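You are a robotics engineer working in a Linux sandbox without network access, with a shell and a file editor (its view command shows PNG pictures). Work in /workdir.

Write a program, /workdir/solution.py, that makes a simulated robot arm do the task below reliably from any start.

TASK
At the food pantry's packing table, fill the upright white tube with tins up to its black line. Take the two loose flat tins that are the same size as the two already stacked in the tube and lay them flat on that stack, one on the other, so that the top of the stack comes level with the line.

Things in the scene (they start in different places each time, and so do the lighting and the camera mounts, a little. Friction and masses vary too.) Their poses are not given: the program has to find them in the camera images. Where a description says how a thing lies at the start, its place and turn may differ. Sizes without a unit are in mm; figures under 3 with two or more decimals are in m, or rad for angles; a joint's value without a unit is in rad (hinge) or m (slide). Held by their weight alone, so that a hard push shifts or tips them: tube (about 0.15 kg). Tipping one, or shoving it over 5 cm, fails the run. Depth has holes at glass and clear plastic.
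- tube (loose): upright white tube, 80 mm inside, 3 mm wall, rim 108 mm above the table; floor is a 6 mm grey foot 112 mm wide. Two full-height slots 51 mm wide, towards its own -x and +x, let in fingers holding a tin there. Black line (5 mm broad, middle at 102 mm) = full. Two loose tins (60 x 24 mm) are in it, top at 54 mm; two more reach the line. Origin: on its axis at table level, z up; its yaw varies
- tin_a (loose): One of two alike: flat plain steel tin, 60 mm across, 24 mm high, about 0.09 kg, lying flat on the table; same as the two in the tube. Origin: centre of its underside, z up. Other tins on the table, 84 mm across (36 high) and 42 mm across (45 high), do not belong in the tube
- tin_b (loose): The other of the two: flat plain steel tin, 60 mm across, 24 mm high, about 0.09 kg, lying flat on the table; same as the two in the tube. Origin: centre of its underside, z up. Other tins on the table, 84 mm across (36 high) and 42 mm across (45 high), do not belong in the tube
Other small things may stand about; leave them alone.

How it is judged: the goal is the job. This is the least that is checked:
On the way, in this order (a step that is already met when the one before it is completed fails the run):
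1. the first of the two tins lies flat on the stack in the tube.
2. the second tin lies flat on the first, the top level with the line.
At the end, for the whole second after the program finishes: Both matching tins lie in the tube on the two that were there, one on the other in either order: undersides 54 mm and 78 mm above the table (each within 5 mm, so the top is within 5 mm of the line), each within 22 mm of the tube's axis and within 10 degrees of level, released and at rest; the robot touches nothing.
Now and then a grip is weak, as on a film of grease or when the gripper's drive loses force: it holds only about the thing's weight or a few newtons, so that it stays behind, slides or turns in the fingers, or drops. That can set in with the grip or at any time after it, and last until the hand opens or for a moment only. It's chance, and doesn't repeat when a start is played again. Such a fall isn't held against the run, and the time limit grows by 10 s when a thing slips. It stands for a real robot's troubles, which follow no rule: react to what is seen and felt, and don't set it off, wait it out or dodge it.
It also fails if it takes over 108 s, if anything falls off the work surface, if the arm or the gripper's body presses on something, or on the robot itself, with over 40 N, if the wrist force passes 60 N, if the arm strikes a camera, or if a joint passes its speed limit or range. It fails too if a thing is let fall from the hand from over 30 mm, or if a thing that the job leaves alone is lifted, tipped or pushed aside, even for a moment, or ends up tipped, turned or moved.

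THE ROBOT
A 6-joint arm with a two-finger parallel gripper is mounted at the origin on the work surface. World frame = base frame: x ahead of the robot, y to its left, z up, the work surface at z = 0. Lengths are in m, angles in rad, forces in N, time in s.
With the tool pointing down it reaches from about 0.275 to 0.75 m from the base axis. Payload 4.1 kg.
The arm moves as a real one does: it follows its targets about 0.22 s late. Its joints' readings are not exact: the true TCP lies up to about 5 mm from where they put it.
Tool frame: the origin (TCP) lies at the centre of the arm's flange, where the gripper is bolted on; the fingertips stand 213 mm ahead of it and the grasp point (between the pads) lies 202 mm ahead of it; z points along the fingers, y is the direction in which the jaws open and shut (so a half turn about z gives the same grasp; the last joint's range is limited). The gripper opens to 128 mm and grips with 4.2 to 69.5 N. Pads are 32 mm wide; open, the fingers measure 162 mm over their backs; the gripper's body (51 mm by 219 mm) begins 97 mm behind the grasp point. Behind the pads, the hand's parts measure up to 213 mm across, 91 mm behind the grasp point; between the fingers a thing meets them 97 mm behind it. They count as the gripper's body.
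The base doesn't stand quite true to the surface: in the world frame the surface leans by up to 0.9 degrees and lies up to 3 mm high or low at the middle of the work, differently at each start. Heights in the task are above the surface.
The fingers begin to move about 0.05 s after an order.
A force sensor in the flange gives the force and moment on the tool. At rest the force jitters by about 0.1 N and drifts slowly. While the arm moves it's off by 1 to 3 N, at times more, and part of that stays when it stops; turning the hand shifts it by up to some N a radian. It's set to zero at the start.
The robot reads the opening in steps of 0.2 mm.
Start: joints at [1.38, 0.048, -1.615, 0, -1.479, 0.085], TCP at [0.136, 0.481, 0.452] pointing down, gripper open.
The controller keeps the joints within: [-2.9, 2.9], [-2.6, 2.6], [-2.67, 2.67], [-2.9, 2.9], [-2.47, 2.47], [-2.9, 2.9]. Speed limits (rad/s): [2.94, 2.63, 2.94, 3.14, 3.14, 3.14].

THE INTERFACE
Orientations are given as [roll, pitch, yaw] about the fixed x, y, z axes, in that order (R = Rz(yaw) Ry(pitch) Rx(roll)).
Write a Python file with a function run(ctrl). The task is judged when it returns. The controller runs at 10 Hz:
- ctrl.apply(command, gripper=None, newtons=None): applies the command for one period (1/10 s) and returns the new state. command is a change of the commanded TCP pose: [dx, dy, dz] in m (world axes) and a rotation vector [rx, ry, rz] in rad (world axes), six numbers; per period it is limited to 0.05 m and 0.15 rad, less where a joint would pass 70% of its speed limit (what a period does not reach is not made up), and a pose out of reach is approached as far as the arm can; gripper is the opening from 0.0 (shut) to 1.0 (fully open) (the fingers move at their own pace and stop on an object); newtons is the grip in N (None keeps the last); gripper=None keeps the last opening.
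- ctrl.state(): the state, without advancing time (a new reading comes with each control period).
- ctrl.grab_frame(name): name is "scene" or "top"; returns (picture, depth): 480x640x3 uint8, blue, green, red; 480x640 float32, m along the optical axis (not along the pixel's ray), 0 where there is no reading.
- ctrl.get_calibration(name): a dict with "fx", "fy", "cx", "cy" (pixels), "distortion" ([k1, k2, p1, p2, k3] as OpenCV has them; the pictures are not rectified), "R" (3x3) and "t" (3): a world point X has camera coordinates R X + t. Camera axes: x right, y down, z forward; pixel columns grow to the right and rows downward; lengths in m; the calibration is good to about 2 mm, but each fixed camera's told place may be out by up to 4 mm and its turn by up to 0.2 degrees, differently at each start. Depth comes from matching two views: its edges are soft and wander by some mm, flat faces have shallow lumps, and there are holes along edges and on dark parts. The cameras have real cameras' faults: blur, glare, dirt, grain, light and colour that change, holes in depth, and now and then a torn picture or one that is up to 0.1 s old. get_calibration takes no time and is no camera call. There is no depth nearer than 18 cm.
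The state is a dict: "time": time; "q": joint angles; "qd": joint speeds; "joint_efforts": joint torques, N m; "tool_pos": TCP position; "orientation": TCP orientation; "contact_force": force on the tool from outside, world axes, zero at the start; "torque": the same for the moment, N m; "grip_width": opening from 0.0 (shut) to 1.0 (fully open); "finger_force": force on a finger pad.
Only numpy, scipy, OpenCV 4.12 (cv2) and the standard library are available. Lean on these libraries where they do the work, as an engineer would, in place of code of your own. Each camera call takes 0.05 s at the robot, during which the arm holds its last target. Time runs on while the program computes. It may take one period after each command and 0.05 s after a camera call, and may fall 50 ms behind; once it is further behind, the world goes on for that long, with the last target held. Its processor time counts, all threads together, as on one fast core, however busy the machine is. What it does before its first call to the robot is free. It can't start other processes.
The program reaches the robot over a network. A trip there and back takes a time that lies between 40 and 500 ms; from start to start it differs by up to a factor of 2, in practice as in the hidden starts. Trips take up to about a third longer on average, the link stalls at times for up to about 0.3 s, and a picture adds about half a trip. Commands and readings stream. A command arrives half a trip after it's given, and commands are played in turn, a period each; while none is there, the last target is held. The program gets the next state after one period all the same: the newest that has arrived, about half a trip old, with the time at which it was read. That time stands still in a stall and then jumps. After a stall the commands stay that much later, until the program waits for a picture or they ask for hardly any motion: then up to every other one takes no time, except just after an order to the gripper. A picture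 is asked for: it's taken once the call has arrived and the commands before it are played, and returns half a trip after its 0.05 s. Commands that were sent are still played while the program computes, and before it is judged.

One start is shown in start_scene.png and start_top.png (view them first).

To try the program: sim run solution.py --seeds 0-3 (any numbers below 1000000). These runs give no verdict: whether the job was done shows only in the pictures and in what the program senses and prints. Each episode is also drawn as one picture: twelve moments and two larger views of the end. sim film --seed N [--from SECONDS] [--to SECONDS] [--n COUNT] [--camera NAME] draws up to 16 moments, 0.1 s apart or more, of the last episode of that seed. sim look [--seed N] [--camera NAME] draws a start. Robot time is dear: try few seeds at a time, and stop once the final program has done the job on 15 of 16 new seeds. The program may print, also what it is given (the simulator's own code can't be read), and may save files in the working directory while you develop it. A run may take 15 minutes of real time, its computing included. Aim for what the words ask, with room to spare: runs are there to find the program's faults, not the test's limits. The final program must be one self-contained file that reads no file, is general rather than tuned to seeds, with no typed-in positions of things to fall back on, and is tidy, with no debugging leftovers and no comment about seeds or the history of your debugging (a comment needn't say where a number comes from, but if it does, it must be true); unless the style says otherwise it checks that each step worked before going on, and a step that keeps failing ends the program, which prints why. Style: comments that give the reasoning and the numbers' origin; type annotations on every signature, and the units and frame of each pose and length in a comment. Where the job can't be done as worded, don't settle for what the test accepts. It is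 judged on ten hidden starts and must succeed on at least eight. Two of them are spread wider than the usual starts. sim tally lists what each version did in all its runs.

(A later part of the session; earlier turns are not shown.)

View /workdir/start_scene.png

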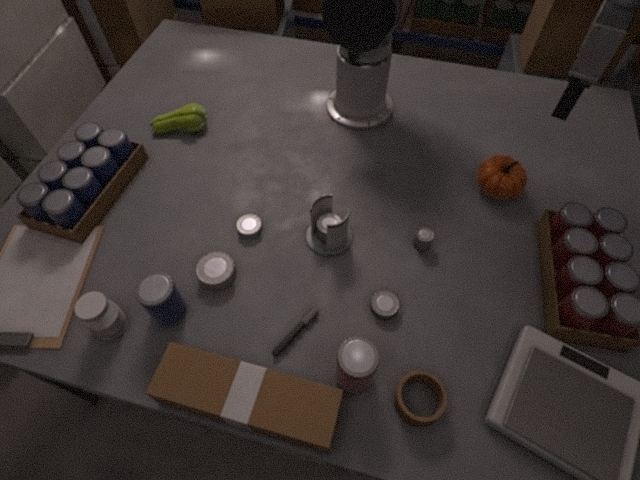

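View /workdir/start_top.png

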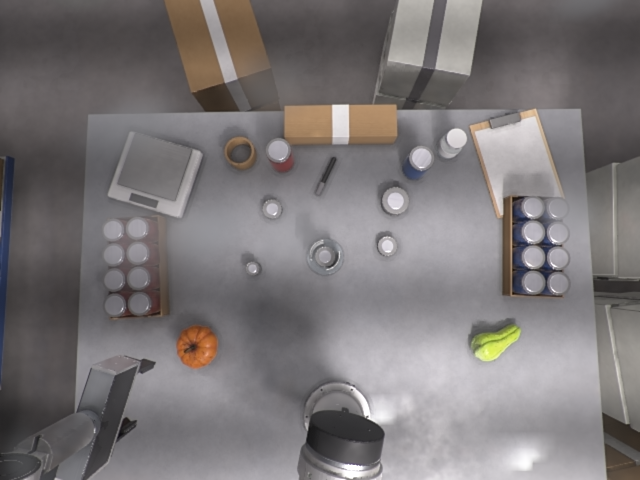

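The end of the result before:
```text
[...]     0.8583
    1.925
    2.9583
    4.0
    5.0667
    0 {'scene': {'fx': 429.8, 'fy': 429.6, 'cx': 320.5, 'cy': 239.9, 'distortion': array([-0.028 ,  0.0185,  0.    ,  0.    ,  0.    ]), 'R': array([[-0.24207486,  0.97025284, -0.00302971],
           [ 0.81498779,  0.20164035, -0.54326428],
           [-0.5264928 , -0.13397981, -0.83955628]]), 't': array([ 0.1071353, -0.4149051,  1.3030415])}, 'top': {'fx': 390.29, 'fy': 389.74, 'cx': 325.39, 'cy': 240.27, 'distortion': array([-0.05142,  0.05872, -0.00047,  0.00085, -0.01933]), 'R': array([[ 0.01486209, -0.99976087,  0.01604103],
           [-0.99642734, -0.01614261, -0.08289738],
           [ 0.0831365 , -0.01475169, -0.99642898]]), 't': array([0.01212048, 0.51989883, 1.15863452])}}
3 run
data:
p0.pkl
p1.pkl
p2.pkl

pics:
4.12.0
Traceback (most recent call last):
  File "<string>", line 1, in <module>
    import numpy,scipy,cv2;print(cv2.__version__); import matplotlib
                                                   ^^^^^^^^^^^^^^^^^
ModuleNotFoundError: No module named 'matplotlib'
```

```bash
cd /workdir; cat > v1.py <<'E'
import numpy as np,cv2,pickle,sys
def cloud(cal,d):
    K=np.array([[cal['fx'],0,cal['cx']],[0,cal['fy'],cal['cy']],[0,0,1]])
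    u,v=np.meshgrid(np.arange(640.),np.arange(480.))
    p=cv2.undistortPoints(np.stack([u,v],-1).reshape(-1,1,2),K,cal['distortion']).reshape(480,640,2)
    X=np.dstack([p,np.ones((480,640))])*d[...,None]
    return (X-cal['t'])@cal['R']
def proj(cal,X):
    K=np.array([[cal['fx'],0,cal['cx']],[0,cal['fy'],cal['cy']],[0,0,1]])
    return cv2.projectPoints(np.array(X,float).reshape(-1,3),cv2.Rodrigues(cal['R'])[0],cal['t'],K,cal['distortion'])[0].reshape(-1,2)
if __name__=='__main__':
  for k in range(3):
    d=pickle.load(open(f'data/p{k}.pkl','rb'))
    rows=[]
    for n in('scene','top'):
        c=d['cal'][n]; print(n,-c['R'].T@c['t'])
        u,v=proj(c,[0.48,0,0])[0].astype(int)
        im=np.mean([f[0] for f in d[n]],0).astype(np.uint8)
        D=d[n][0][1]
        z=cloud(c,D)[...,2]
        zc=cv2.applyColorMap(np.clip((z+0.01)/0.13*255,0,255).astype(np.uint8),cv2.COLORMAP_TURBO);zc[D==0]=0
        s=np.s_[v-90:v+90,u-130:u+130]
        rows.append(np.hstack([cv2.resize(a[s],None,fx=3.5,fy=3.5,interpolation=cv2.INTER_CUBIC if a is im else cv2.INTER_NEAREST) for a in(im,zc)]))
    cv2.imwrite(f'pics/v{k}.png',np.vstack(rows))
E
python3 v1.py
```

View /workdir/pics/v0.png

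View /workdir/pics/v1.png

View /workdir/pics/v2.png

```text
scene [1.05011932 0.15429453 0.86889814]
top [0.42153645 0.03760192 1.19740084]
scene [1.03269811 0.15141632 0.88256311]
top [0.43035762 0.01252726 1.17495408]
scene [1.04480806 0.13747145 0.83572793]
top [0.42987631 0.03313818 1.19597447]
```

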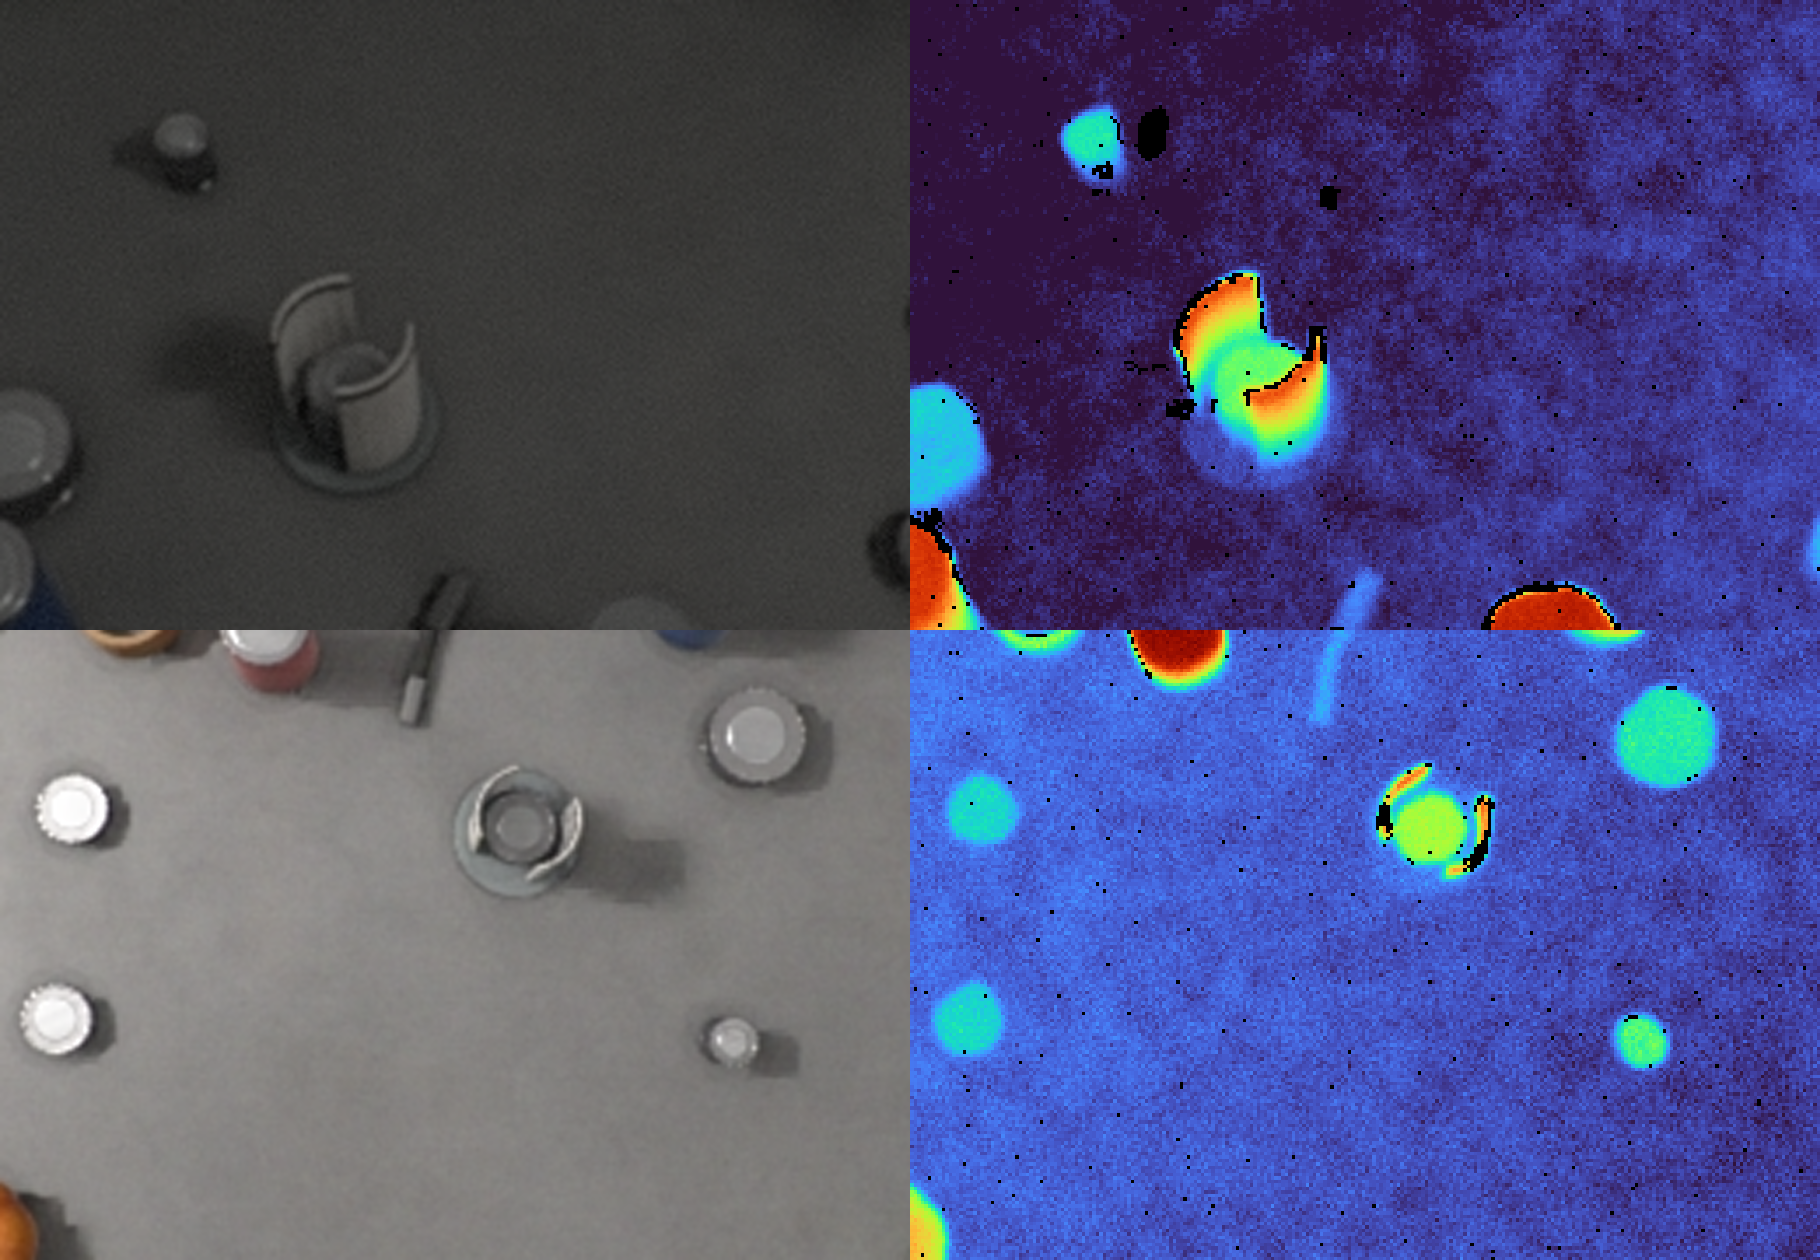

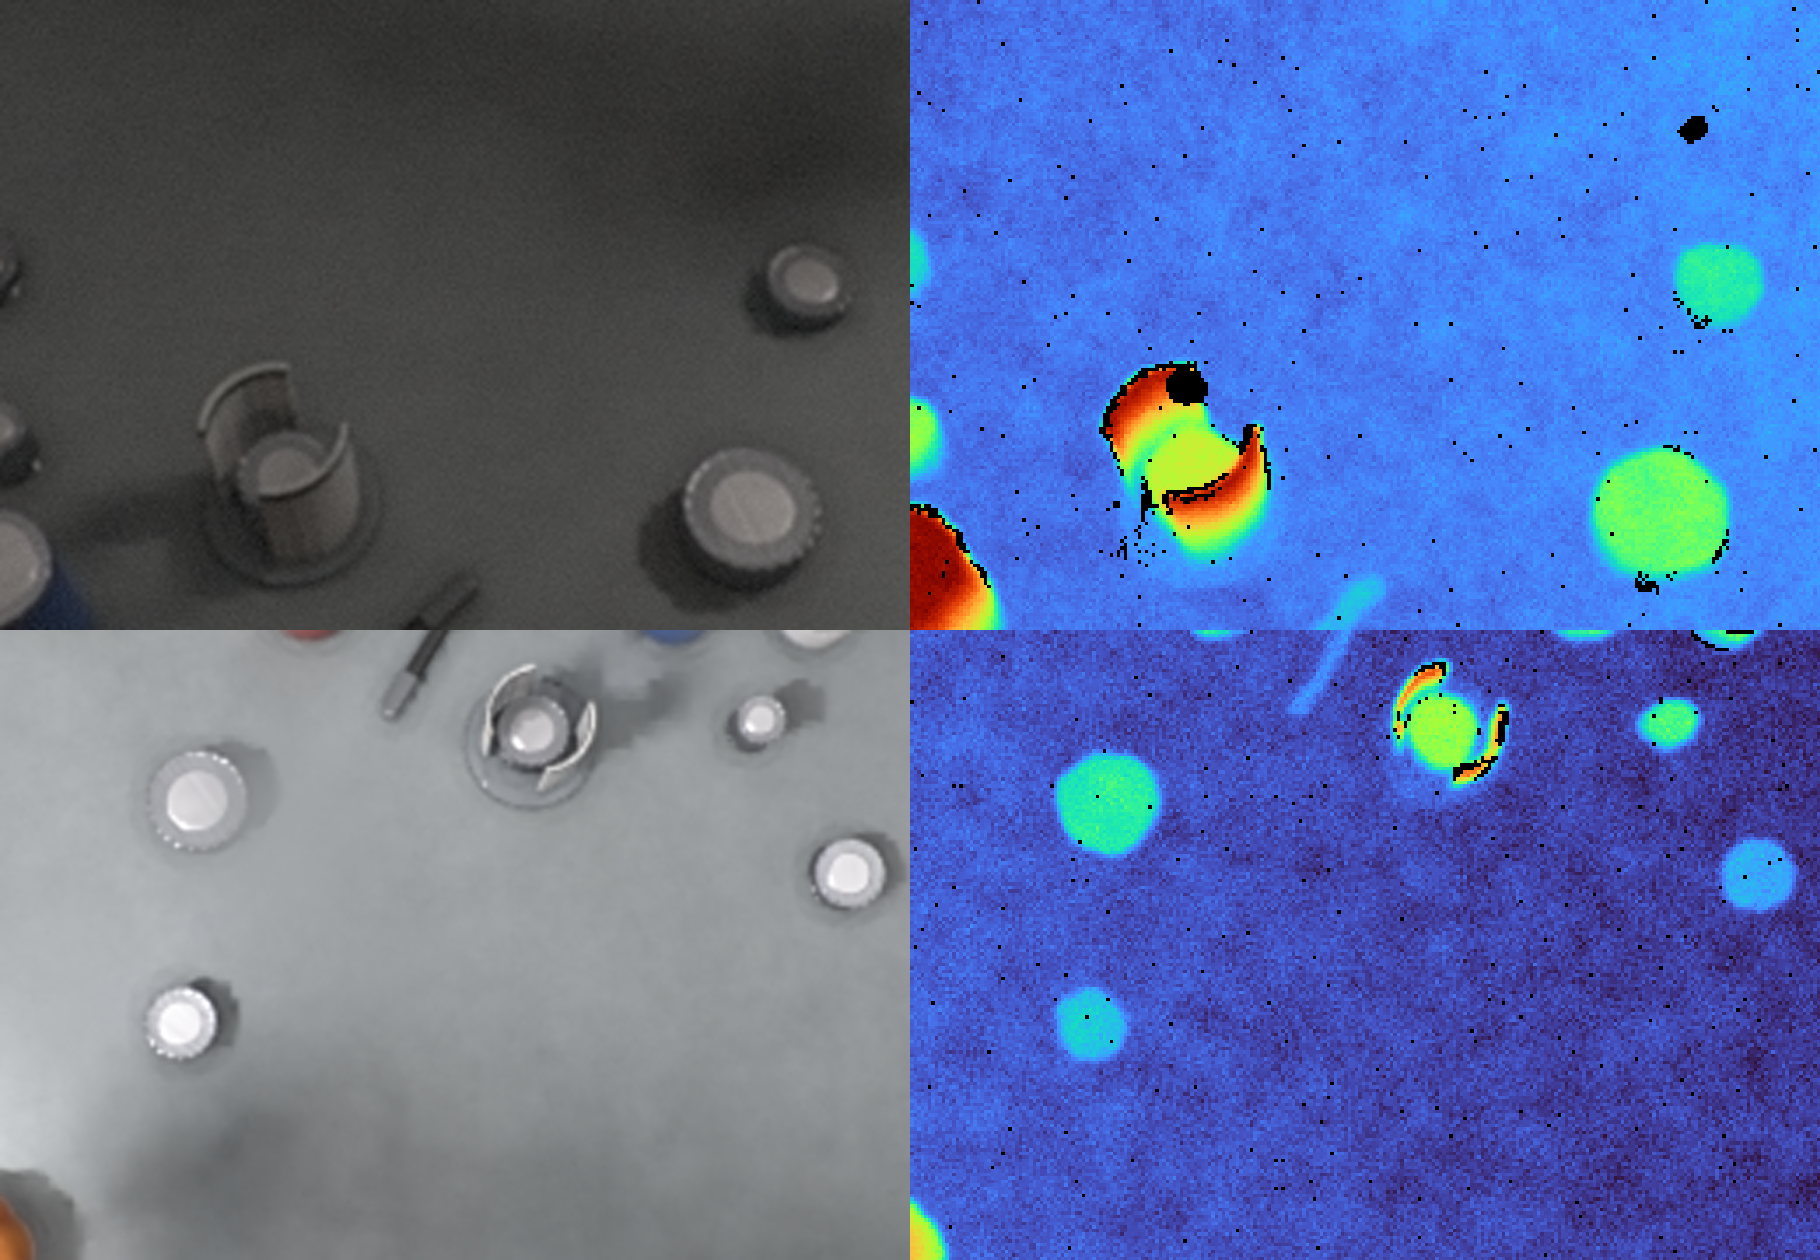

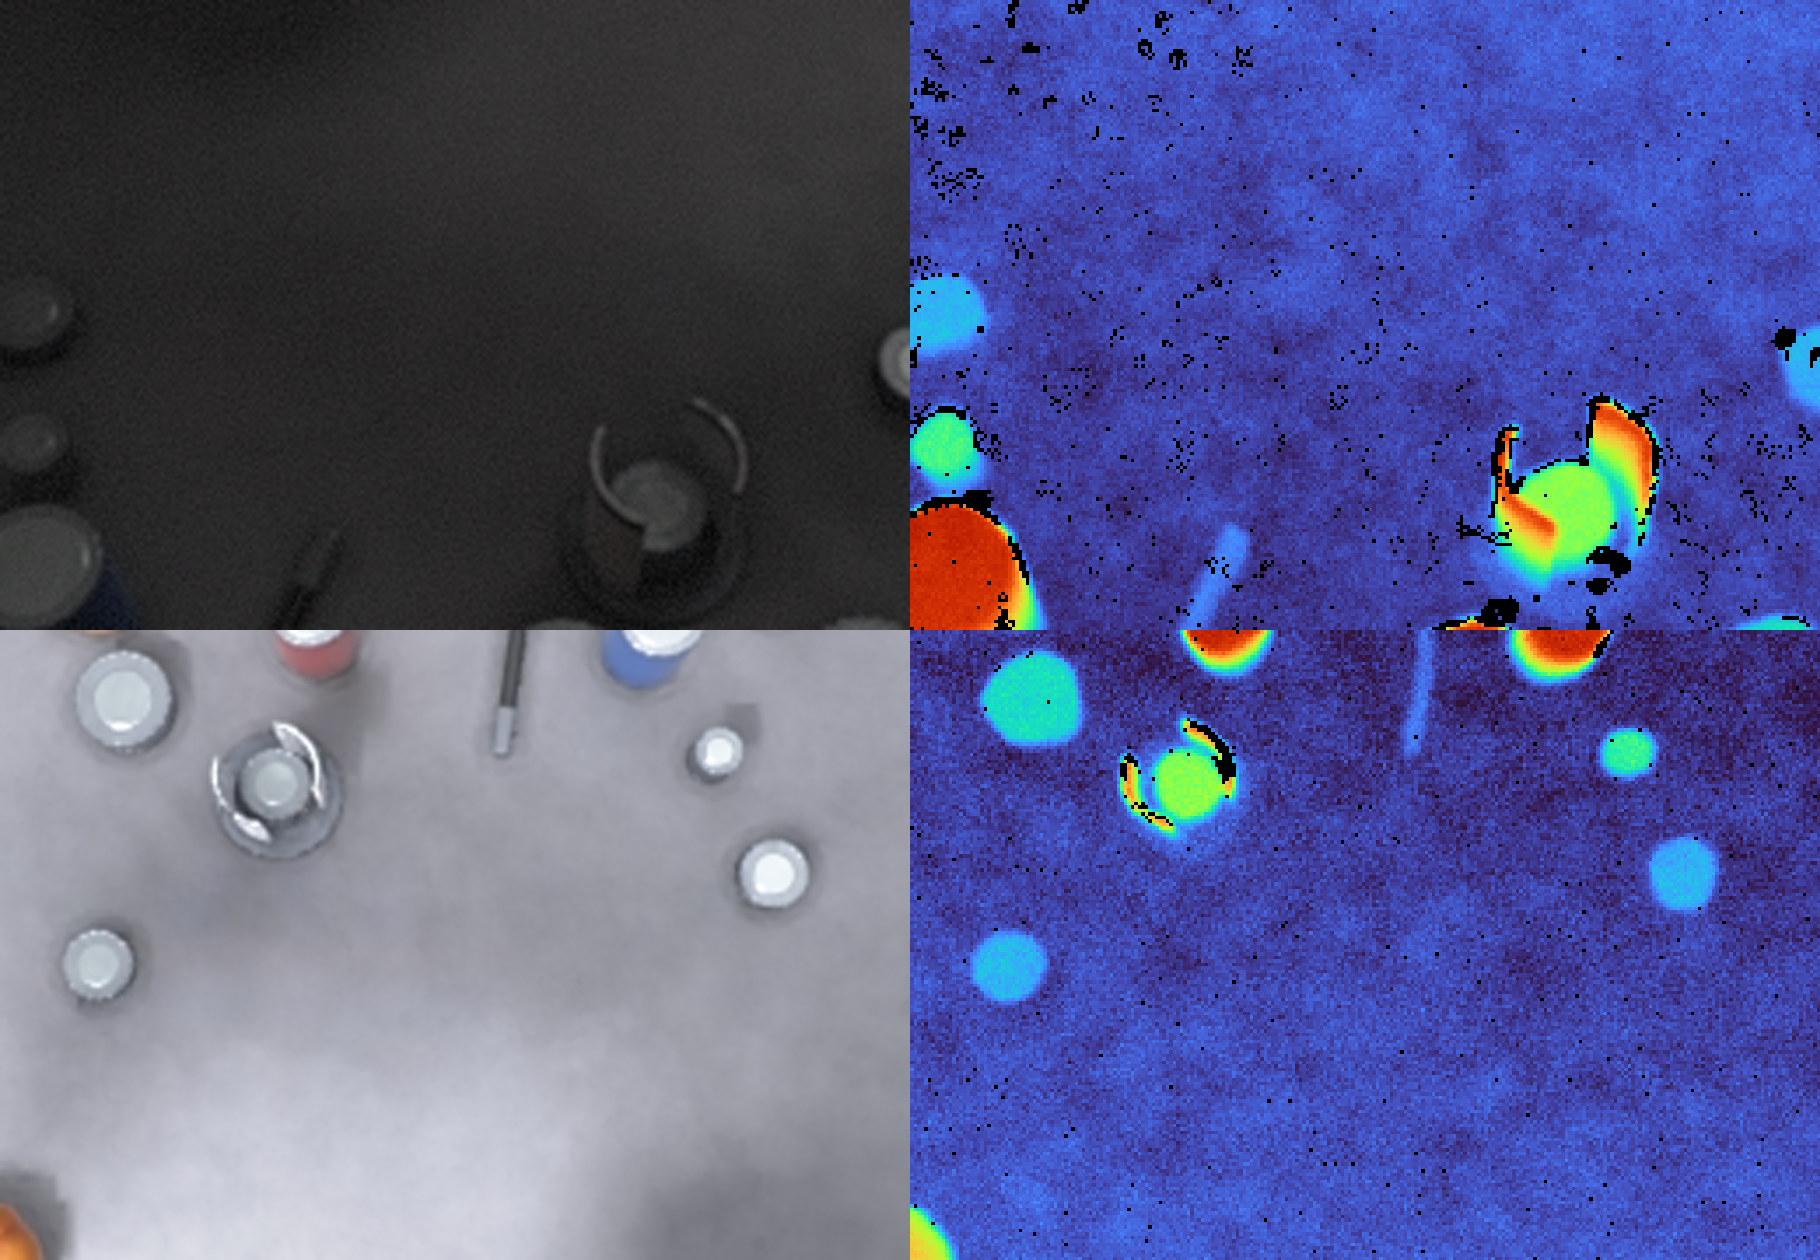

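```bash
cd /workdir; cat > v2.py <<'E'
from v1 import *
for k in range(3):
    d=pickle.load(open(f'data/p{k}.pkl','rb'))
    for n in('scene','top'):
        c=d['cal'][n]
        for f in d[n][:3]:
            P=cloud(c,f[1]); m=(f[1]>0)&(P[...,0]>.2)&(P[...,0]<.75)&(abs(P[...,1])<.4)&(abs(P[...,2])<.03)
            p=P[m];A=np.c_[p[:,0]-.5,p[:,1],np.ones(len(p))];w=np.ones(len(p),bool)
            for t in(.015,.008,.005,.005):
                s=np.linalg.lstsq(A[w],p[w,2],rcond=None)[0];r=p[:,2]-A@s;w=abs(r)<t
            print(k,n,np.round(np.degrees(s[:2]),2),round(s[2]*1e3,1),round(r[w].std()*1e3,2))
rows=[]
for k,xy in((0,(.55,-.05)),(1,(.62,-.05)),(2,(.59,.19))):
  d=pickle.load(open(f'data/p{k}.pkl','rb'))
  for n in('scene','top'):
    c=d['cal'][n];u,v=proj(c,[*xy,.05])[0].astype(int);r=[]
    for f in d[n]:
        z=cloud(c,f[1])[...,2]
        zc=cv2.applyColorMap(np.clip((z+0.01)/0.13*255,0,255).astype(np.uint8),cv2.COLORMAP_TURBO);zc[f[1]==0]=0
        r.append(cv2.resize(zc[v-32:v+32,u-36:u+36],None,fx=4,fy=4,interpolation=0))
    rows.append(np.hstack(r))
cv2.imwrite('pics/t.png',np.vstack(rows))
E
python3 v2.py; for s in 10 11 12 13 14 15 16 17 18; do sim look --seed $s --camera top; done; ls pics
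```

View /workdir/pics/t.png

```text
0 scene [0.19 0.82] -6.3 2.03
0 scene [0.19 0.8 ] -6.4 2.05
0 scene [0.18 0.8 ] -6.3 2.02
0 top [0.31 0.62] 2.5 2.26
0 top [0.31 0.62] 2.5 2.28
0 top [0.31 0.62] 2.4 2.27
1 scene [-0.22  0.62] 10.2 2.01
1 scene [-0.21  0.63] 10.1 2.0
1 scene [-0.27  0.63] 10.2 2.01
1 top [-0.03  0.53] 0.2 2.23
1 top [-0.04  0.53] 0.1 2.24
1 top [-0.03  0.54] 0.1 2.23
2 scene [-0.64  0.11] -0.5 1.97
2 scene [-0.67  0.09] -0.5 1.93
2 scene [-0.65  0.1 ] -0.6 1.94
2 top [-0.77  0.17] -1.3 2.27
2 top [-0.78  0.18] -1.3 2.26
2 top [-0.79  0.18] -1.3 2.26
picture: /workdir/pics/look_1.png
picture: /workdir/pics/look_2.png
picture: /workdir/pics/look_3.png
picture: /workdir/pics/look_4.png
picture: /workdir/pics/look_5.png
picture: /workdir/pics/look_6.png
picture: /workdir/pics/look_7.png
picture: /workdir/pics/look_8.png
picture: /workdir/pics/look_9.png
look_1.png
look_2.png
look_3.png
look_4.png
look_5.png
look_6.png
look_7.png
look_8.png
look_9.png
t.png
v0.png
v1.png
v2.png
```

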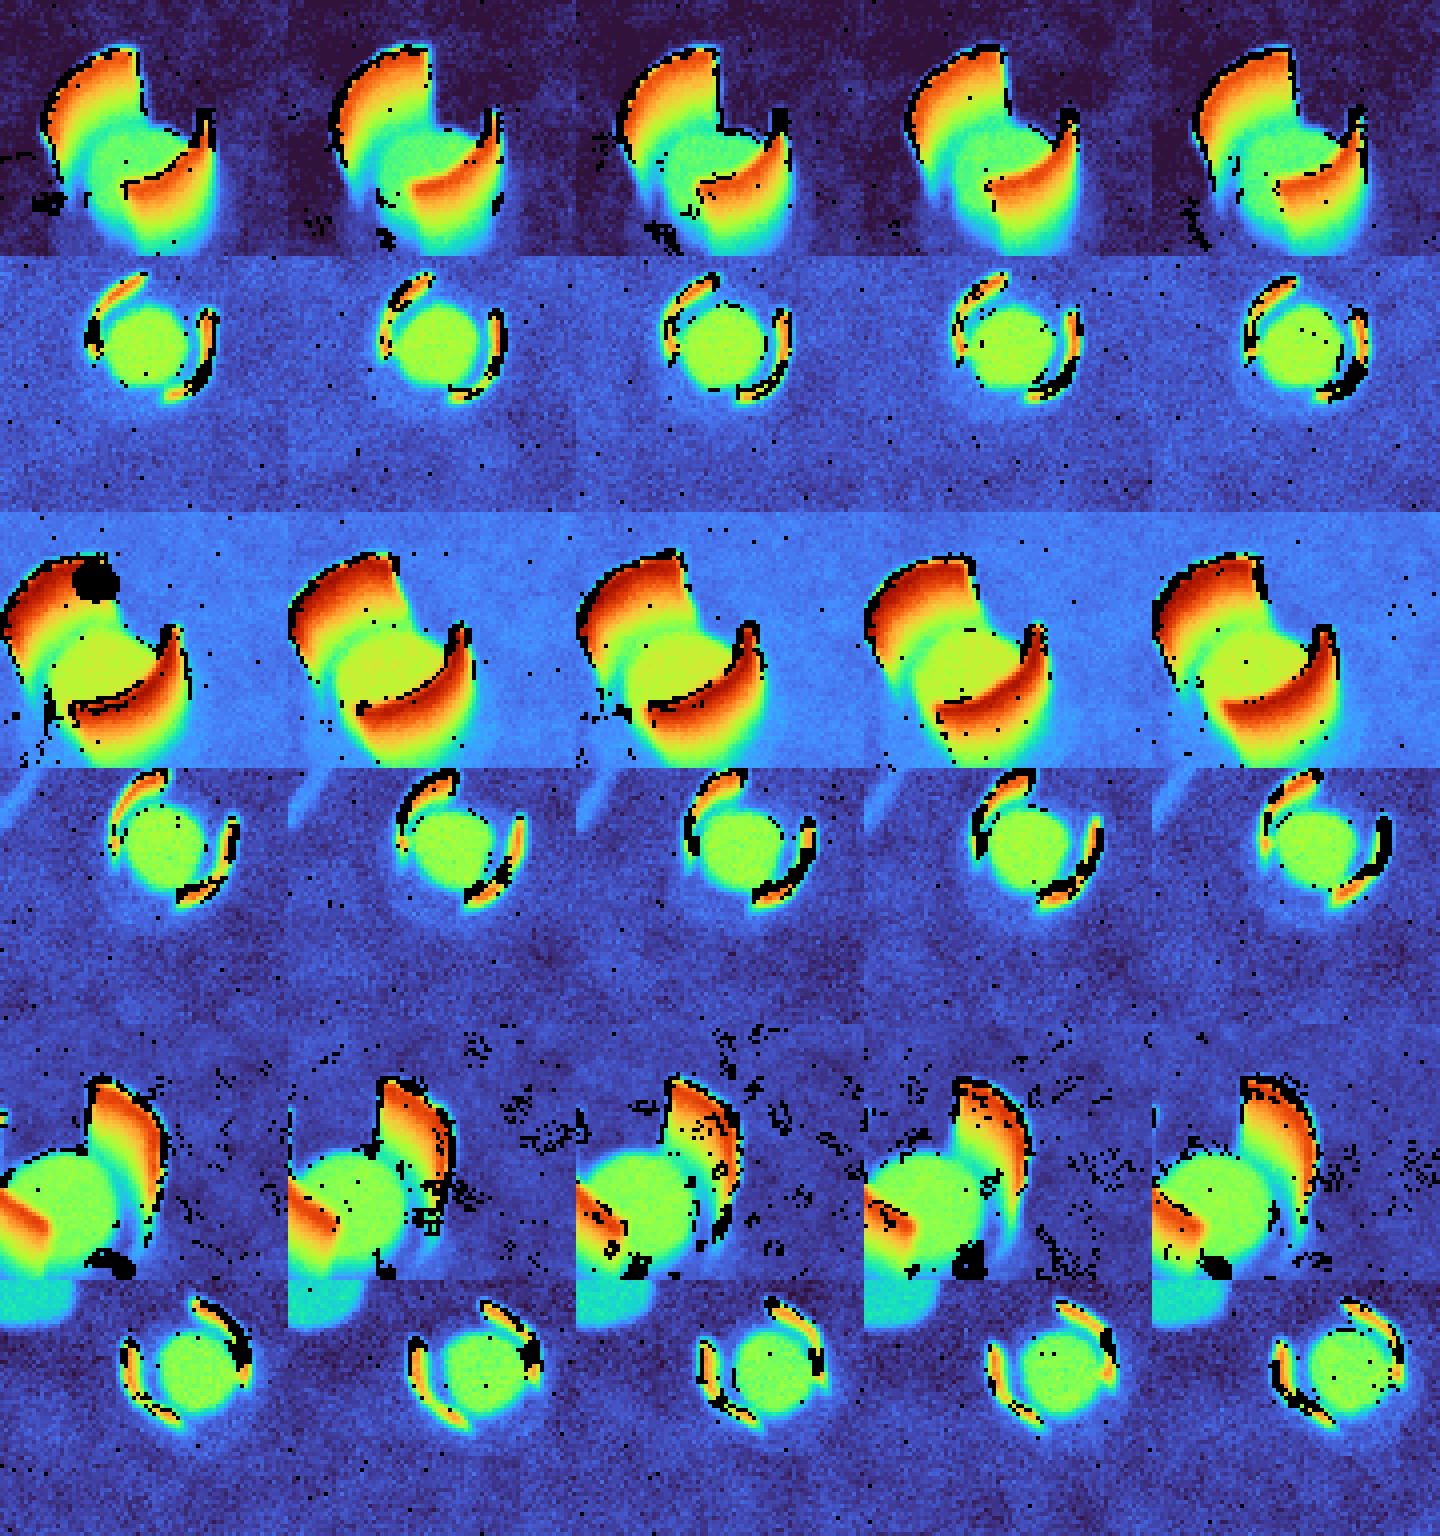

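```bash
cd /workdir; python3 -c "
import cv2,numpy as np
I=[cv2.imread(f'pics/look_{i}.png') for i in range(1,10)];print(I[0].shape)
I=[cv2.resize(cv2.resize(i,(640,480))[90:400,100:550],None,fx=1.4,fy=1.4) for i in I]
cv2.imwrite('pics/t.png',np.vstack([np.hstack(I[i:i+3]) for i in(0,3,6)]))"
```

View /workdir/pics/t.png

```text
(480, 640, 3)
```

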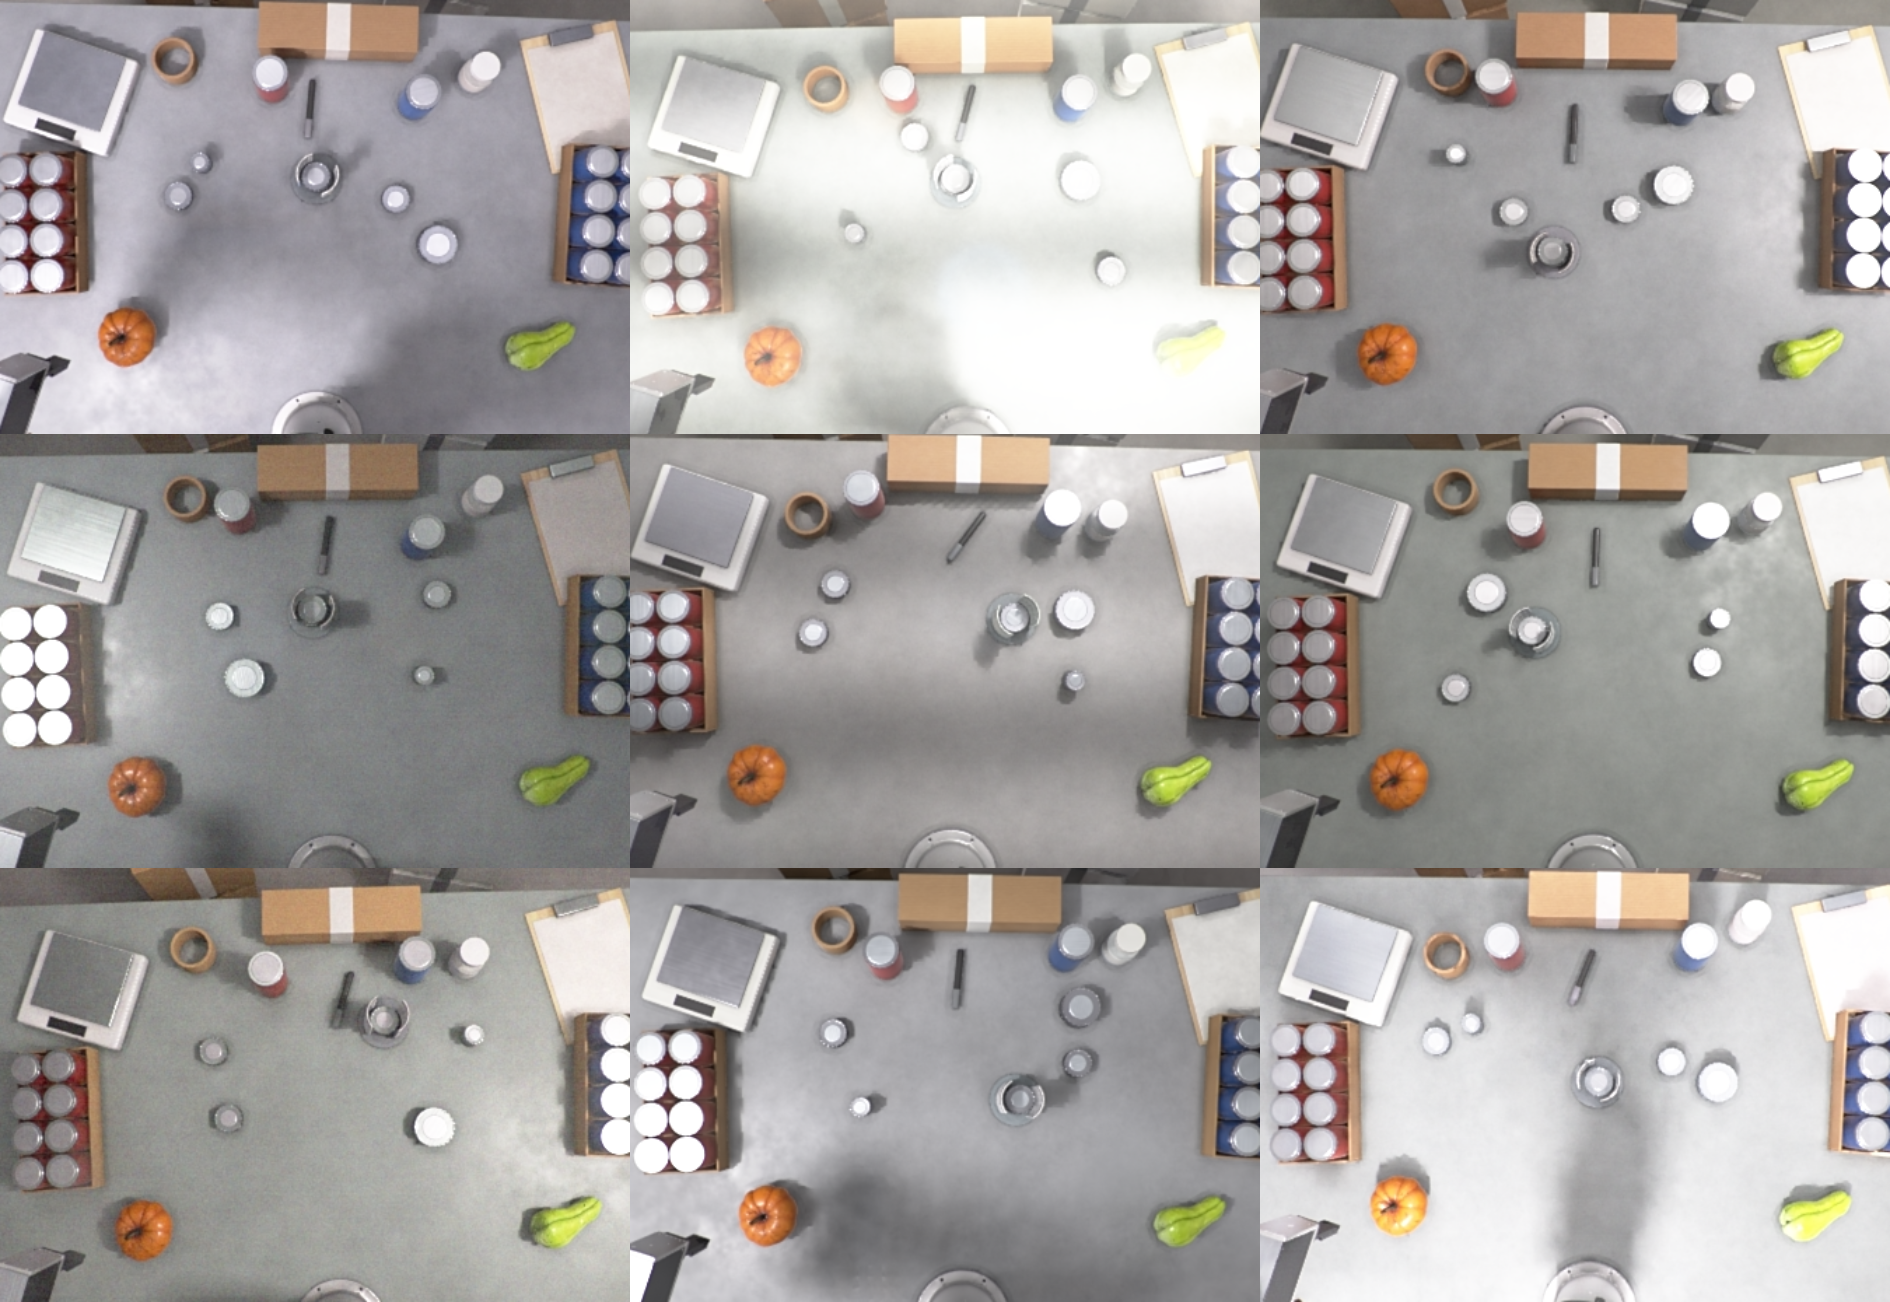

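```bash
cd /workdir; cat > lib0.py <<'E'
import numpy as np, cv2, warnings
from scipy import ndimage, optimize
from scipy.spatial.transform import Rotation as Rot
class Cam:
    def __init__(s,cal):
        s.cal=cal
        K=np.array([[cal['fx'],0,cal['cx']],[0,cal['fy'],cal['cy']],[0,0,1]])
        u,v=np.meshgrid(np.arange(640.),np.arange(480.))
        p=cv2.undistortPoints(np.stack([u,v],-1).reshape(-1,1,2),K,np.array(cal['distortion'])).reshape(480,640,2)
        s.rays=(np.dstack([p,np.ones((480,640))])@cal['R']).astype(np.float32)
        s.o=-cal['R'].T@cal['t'];s.scale=1.;s.plane=np.zeros(3)
    def level(s,d):
        for it in range(2):
            P=(s.o+s.rays[::4,::4]*(d[::4,::4,None]*s.scale)).reshape(-1,3)
            p=P[(P[:,0]>.2)&(P[:,0]<.75)&(abs(P[:,1])<.4)&(abs(P[:,2])<.03)]
            A=np.c_[p[:,0]-.5,p[:,1],np.ones(len(p))];w=np.ones(len(p),bool)
            for t in(.015,.008,.005,.005):
                c=np.linalg.lstsq(A[w],p[w,2],rcond=None)[0];w=abs(p[:,2]-A@c)<t
            if it==0:s.scale=s.o[2]/(s.o[2]-c[2])
        s.plane=c
    def cloud(s,d):
        P=s.o+s.rays*(d[...,None]*s.scale)
        P[...,2]-=s.plane[0]*(P[...,0]-.5)+s.plane[1]*P[...,1]+s.plane[2]
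        return P
def med(ds):
    a=np.sort(np.where(np.array(ds)>0,ds,np.inf),0);n=np.isfinite(a).sum(0)
    lo=np.take_along_axis(a,np.maximum(n-1,0)[None]//2,0)[0];hi=np.take_along_axis(a,n[None]//2,0)[0]
    return np.where(n>0,(lo+hi)/2,np.nan)
def blobs(P):
    h=P[...,2];m=(h>.012)&(h<.07)&(P[...,0]>.15)&(P[...,0]<.85)&(abs(P[...,1])<.55)
    m=cv2.morphologyEx(m.astype(np.uint8),cv2.MORPH_OPEN,np.ones((5,5),np.uint8))
    L,n=ndimage.label(m);out=[]
    for i in range(1,n+1):
        p=P[L==i];H=np.median(p[:,2]);q=p[p[:,2]>H*.5]
        px=(1.19-H)/390
        out.append((q[:,:2].mean(0),H,2*np.sqrt(len(q)/np.pi)*px))
    return out
def tube(P,c):
    p=P.reshape(-1,3);p=p[(np.hypot(*(p[:,:2]-c).T)<.062)&(p[:,2]>.066)&(p[:,2]<.115)]
    r=optimize.least_squares(lambda c:np.hypot(*(p[:,:2]-c).T)-.0415,c,loss='soft_l1',f_scale=.002)
    p=p[abs(r.fun)<.005];a=np.arctan2(*(p[:,:2]-r.x).T[::-1])
    ys=np.radians(np.arange(-90,90,.5))
    d=np.abs((a[None]-ys[:,None]+np.pi/2)%np.pi-np.pi/2)
    cost=np.clip((np.radians(43)-d)/np.radians(10),0,1).sum(1)
    return r.x,ys[cost.argmin()],len(p),np.std(r.fun)
E
cat > v3.py <<'E'
from lib0 import *
import pickle
np.set_printoptions(precision=4,suppress=True)
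for k in range(3):
    d=pickle.load(open(f'data/p{k}.pkl','rb'));Ps={}
    for n in('top','scene'):
        c=Cam(d['cal'][n]);D=med([f[1] for f in d[n]]);c.level(D);Ps[n]=(c,c.cloud(D))
    B=blobs(Ps['top'][1])
    for b in B:print(k,b[0],round(b[1],4),round(b[2],4))
    t=[b for b in B if abs(b[1]-.054)<.004 and abs(b[2]-.062)<.012][0]
    for n in Ps:
        r=tube(Ps[n][1],t[0]);print(n,r[0],np.degrees(r[1]),r[2:])
        for f in d[n]:
            r=tube(Ps[n][0].cloud(med([f[1]])),t[0]);print('    ',r[0],np.degrees(r[1]),r[2:])
E
python3 v3.py
```

```text
0 [0.7342 0.4935] 0.0391 0.1722
0 [ 0.8418 -0.0251] 0.046 0.0889
0 [0.7991 0.3176] 0.0337 0.0523
0 [0.7549 0.2729] 0.0322 0.0443
0 [ 0.7608 -0.1864] 0.0381 0.0333
0 [ 0.6677 -0.2559] 0.0338 0.0834
0 [ 0.5044 -0.5271] 0.043 0.1094
0 [0.5944 0.337 ] 0.022 0.0588
0 [0.4577 0.5279] 0.0424 0.1037
0 [ 0.5822 -0.0495] 0.0503 0.0684
0 [0.4122 0.3422] 0.0221 0.0585
0 [ 0.4036 -0.2318] 0.0411 0.0438
0 [0.2455 0.3906] 0.0583 0.0732
0 [ 0.2222 -0.4626] 0.0472 0.1012
top [ 0.5835 -0.0513] -28.500000000000004 (80, np.float64(0.002237485069707202))
     [ 0.5827 -0.0498] -26.5 (59, np.float64(0.002274278831079562))
     [ 0.5818 -0.0513] -26.5 (61, np.float64(0.002110478882108577))
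     [ 0.583  -0.0502] -26.0 (63, np.float64(0.0018445524085057188))
     [ 0.5845 -0.0509] -28.500000000000004 (63, np.float64(0.002069582100952638))
     [ 0.581  -0.0524] -26.0 (59, np.float64(0.001889374550224984))
scene [ 0.5783 -0.0473] -28.0 (502, np.float64(0.004993637414893969))
     [ 0.5786 -0.0471] -27.0 (480, np.float64(0.004683343657181293))
     [ 0.5777 -0.0473] -28.500000000000004 (497, np.float64(0.004524508329144203))
     [ 0.579  -0.0471] -29.000000000000004 (489, np.float64(0.004521308541668025))
     [ 0.578  -0.0471] -28.0 (488, np.float64(0.004900472954884691))
     [ 0.5788 -0.0472] -27.5 (482, np.float64(0.004515964878703696))
1 [ 0.8393 -0.0328] 0.0462 0.081
1 [0.8277 0.3785] 0.0348 0.0329
1 [0.7328 0.4946] 0.0393 0.1723
1 [0.8012 0.3145] 0.0335 0.0494
1 [ 0.7479 -0.1768] 0.0412 0.0308
1 [0.7514 0.1267] 0.0406 0.0242
1 [ 0.6612 -0.0585] 0.0515 0.068
1 [ 0.667  -0.2554] 0.0406 0.0442
1 [ 0.5046 -0.528 ] 0.0419 0.1095
1 [0.6034 0.2203] 0.0339 0.0846
1 [0.4545 0.53  ] 0.0416 0.108
1 [ 0.5394 -0.3321] 0.0215 0.0616
1 [0.4162 0.2363] 0.0228 0.0589
1 [0.2374 0.3889] 0.0568 0.076
1 [ 0.2203 -0.4633] 0.0476 0.1059
top [ 0.6585 -0.0651] -33.5 (112, np.float64(0.002601190860088144))
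     [ 0.6582 -0.0641] -37.5 (83, np.float64(0.0024439847376883147))
     [ 0.6563 -0.0652] -33.5 (83, np.float64(0.002254568454890969))
     [ 0.6581 -0.0654] -36.0 (65, np.float64(0.002071745647915203))
     [ 0.6562 -0.064 ] -35.5 (71, np.float64(0.0017676377084725288))
     [ 0.6583 -0.0644] -39.0 (71, np.float64(0.0025693723694884788))
scene [ 0.6485 -0.067 ] -36.0 (556, np.float64(0.004108032706913727))
     [ 0.6492 -0.0664] -36.5 (452, np.float64(0.0026222858614691554))
     [ 0.649  -0.0671] -37.0 (553, np.float64(0.0028667925566789624))
     [ 0.6488 -0.0669] -36.0 (540, np.float64(0.002911427105699682))
     [ 0.6485 -0.0671] -35.5 (540, np.float64(0.003810410911367821))
     [ 0.648  -0.0667] -36.0 (534, np.float64(0.0038684957448694595))
2 [ 0.8324 -0.0047] 0.0465 0.0908
2 [0.8306 0.3523] 0.0352 0.0332
2 [0.7248 0.4956] 0.0385 0.1671
2 [0.7852 0.2983] 0.0328 0.0429
2 [0.7007 0.2888] 0.0335 0.0818
2 [0.724  0.1102] 0.04 0.0156
2 [ 0.7111 -0.1576] 0.0396 0.0211
2 [ 0.6427 -0.2256] 0.0403 0.043
2 [ 0.4987 -0.5214] 0.0424 0.1164
2 [0.6217 0.1526] 0.0504 0.0681
2 [0.4435 0.5324] 0.0418 0.1
2 [ 0.5378 -0.2719] 0.0234 0.0607
2 [0.4703 0.3132] 0.0204 0.0586
2 [ 0.2156 -0.4563] 0.0458 0.1036
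2 [0.2359 0.3917] 0.0584 0.0735
2 [0.1864 0.4568] 0.0656 0.0153
top [0.622  0.1573] 31.0 (92, np.float64(0.002238610575797101))
     [0.6209 0.157 ] 32.0 (61, np.float64(0.002438092030439524))
     [0.6202 0.1571] 31.5 (73, np.float64(0.0020896145886145153))
     [0.6203 0.156 ] 29.500000000000004 (71, np.float64(0.0019249298578547477))
     [0.6214 0.1562] 31.5 (75, np.float64(0.002109782208321794))
     [0.6219 0.1566] 32.0 (71, np.float64(0.0019887434472104387))
scene [0.6241 0.1493] 33.0 (417, np.float64(0.004369326455356974))
     [0.6241 0.149 ] 32.5 (385, np.float64(0.00430003232128699))
     [0.6242 0.1493] 33.0 (398, np.float64(0.004167855837653908))
     [0.6248 0.1495] 32.5 (340, np.float64(0.004106392214194465))
     [0.6237 0.149 ] 35.5 (359, np.float64(0.00358121377863566))
     [0.6242 0.1491] 34.0 (374, np.float64(0.0037915044178900886))
```

```bash
cd /workdir; (cat lib0.py; cat <<'E'
import pickle,os
np.set_printoptions(precision=4,suppress=True,linewidth=200)
def run(ctrl):
    rec={'cal':{n:ctrl.get_calibration(n) for n in('scene','top')},'shots':[],'log':[]}
    cams={n:Cam(rec['cal'][n]) for n in rec['cal']}
    def shot(tag,n,k):
        fr=[ctrl.grab_frame(n) for _ in range(k)];rec['shots'].append((tag,n,fr,ctrl.state()));return med([f[1] for f in fr])
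    P={}
    for n in cams:
        D=shot('start',n,3);cams[n].level(D);P[n]=cams[n].cloud(D)
    B=blobs(P['top'])
    t=[b for b in B if abs(b[1]-.052)<.004 and abs(b[2]-.064)<.012][0]
    tins=[b[0] for b in B if abs(b[1]-.022)<.004 and abs(b[2]-.06)<.008]
    c,yaw,_,_=tube(P['scene'],t[0]);print(c,yaw,tins)
    s=ctrl.state();cur=np.r_[s['tool_pos'],s['orientation'][2]]
    def step(d,g=None,n=None):
        s=ctrl.apply(d,g,n);rec['log'].append((cur.copy(),s));return s
    def go(x,y,z,a,g=None,v=.25):
        tg=np.array([x,y,z+.202,a]);st=cur.copy();d=tg-st
        N=int(np.ceil(max(np.linalg.norm(d[:3])/v,abs(d[3])/.9,.2)*15))
        for i in range(1,N+1):
            u=i/N;nx=st+d*(3*u*u-2*u**3);e=nx-cur;cur[:]=nx
            step([*e[:3],0,0,e[3]],g)
        for i in range(6):s=step([0]*6)
        print(round(s['time'],1),s['tool_pos']-cur[:3],s['orientation'],s['contact_force'],s['grip_width'])
    look=np.arctan2(*(cams['scene'].o[:2]-c)[::-1])
    go(*c,.2,look,.47)
    go(*c,.15,look);shot('empty','scene',2);shot('empty','top',1)
    go(*c,.15,yaw+np.pi/2);shot('empty2','scene',2)
    p=tins[0];go(*p,.15,yaw+np.pi/2,.75);go(*p,.02,yaw+np.pi/2);shot('pre','scene',1)
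    for i in range(15):s=step([0]*6,0.,35);print(s['time'],s['grip_width'],s['finger_force'],s['contact_force'])
    go(*p,.15,yaw+np.pi/2);go(*c,.15,yaw+np.pi/2);shot('held2','scene',2);shot('held2','top',1)
    go(*c,.15,look);shot('held','scene',2)
    go(*p,.15,look);go(*p,.021,look)
    for i in range(8):s=step([0]*6,.7);print(s['time'],s['grip_width'],s['finger_force'],s['contact_force'])
    rec['c']=c
    pickle.dump(rec,open('/workdir/data/h%d.pkl'%(c[0]*1000),'wb'))
E
) > probe2.py; sim run probe2.py --seeds 2; ls data
```

```text
seed 2: ran (35.96 s, 0.11 s of it while the program computed)
  peaks (forces smoothed over 0.04 s; joint_speed as a share of its limit): {'wrist_N': 2.41, 'joint_speed': 0.26}
  printed:
    [ 0.578  -0.0473] -0.4886921905584123 [array([0.5948, 0.3366]), array([0.4121, 0.3424])]
    7.9 [-0.0013  0.002   0.0006] [-3.1415  0.      0.4065] [-1.1691 -1.8109 -0.0638] 0.46951750972762646
    8.9 [-0.001   0.0003  0.0011] [-3.1384  0.0071  0.4035] [-1.2197 -1.3159 -0.8937] 0.46951750972762646
    12.4 [0.0001 0.0002 0.0005] [3.1416 0.0001 1.0726] [ 0.1582 -0.3327  0.3719] 0.46951750972762646
    16.5 [ 0.     -0.0013  0.0005] [-3.1415 -0.      1.0818] [ 0.711  -0.9515 -0.0927] 0.749852140077821
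    17.8 [-0.0009 -0.0004  0.0048] [-3.1381  0.0062  1.0821] [ 0.0215 -0.4992 -0.1926] 0.749852140077821
    18.6083 0.749852140077821 0.0 [-0.5119 -0.2586  0.0751]
    18.725 0.749852140077821 0.0 [ 0.0374 -0.348   0.4084]
    18.7667 0.749852140077821 0.0 [ 0.1133 -0.4272  0.2521]
    18.8667 0.749852140077821 0.0 [-0.0864 -0.1572  0.4056]
    18.9333 0.6948171206225681 0.0 [-0.1446 -0.4969  0.4308]
    18.9667 0.6483813229571984 0.0 [-0.047  -0.0314  0.2471]
    19.15 0.4626381322957199 34.99955177307129 [-0.4053 -0.2155  0.0044]
    19.325 0.4626381322957199 34.99947488307953 [-0.5934  0.0056  0.0414]
    19.425 0.4626381322957199 34.999473094940186 [-0.2535 -0.2782 -0.1461]
    19.525 0.4626381322957199 34.999133348464966 [-0.1022 -0.0785  0.038 ]
    19.55 0.4626381322957199 34.99937295913696 [-0.362  -0.2142 -0.0431]
    19.6333 0.4626381322957199 34.9997216463089 [-0.0849 -0.249   0.0207]
    19.8167 0.4626381322957199 34.999483823776245 [-0.2871 -0.2181 -0.159 ]
    19.8917 0.4626381322957199 34.99926030635834 [-0.418  -0.2778 -0.3447]
    19.9583 0.4626381322957199 34.999549984931946 [-0.1321  0.0031 -0.0707]
    21.4 [ 0.0007  0.0007 -0.0012] [ 3.1391 -0.0047  1.0821] [ 0.4359  0.0775 -0.9941] 0.4626381322957199
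    24.4 [0.     0.0026 0.0003] [-3.1412  0.0001  1.0819] [-0.0225 -0.9746 -1.2572] 0.4626381322957199
    27.9 [0.0001 0.0002 0.0005] [ 3.1415 -0.      0.4148] [-1.3566 -0.902  -1.294 ] 0.4626381322957199
    32.1 [ 0.0001 -0.0032  0.0004] [ 3.1415 -0.      0.4038] [-1.0674 -1.3899 -2.1115] 0.4626381322957199
    33.5 [-0.0004 -0.      0.002 ] [3.141  0.0038 0.4035] [-1.0628 -0.9613 -1.3061] 0.4626381322957199
    33.5583 0.4626381322957199 34.99833941459656 [-1.4806 -1.0452 -0.8984]
    33.675 0.4626381322957199 34.99839127063751 [-1.2676 -1.7865 -0.9887]
    33.7833 0.4626381322957199 34.998659491539 [-1.6628 -1.2964 -0.3853]
    33.875 0.4626381322957199 34.998310804367065 [-1.4289 -1.4618 -0.7684]
    33.975 0.5176731517509727 0.0 [-0.8426 -2.2007  0.0875]
    34.0167 0.576147859922179 0.0 [-1.0352 -1.8361  0.2502]
    34.15 0.6913774319066148 0.0 [-1.0405 -1.4056  0.1552]
    34.2667 0.6999766536964981 0.0 [-0.564  -1.4949 -0.2269]
seed 2 drawn, picture: /workdir/pics/film_4_2.png
1 run
h577.pkl
p0.pkl
p1.pkl
p2.pkl
```

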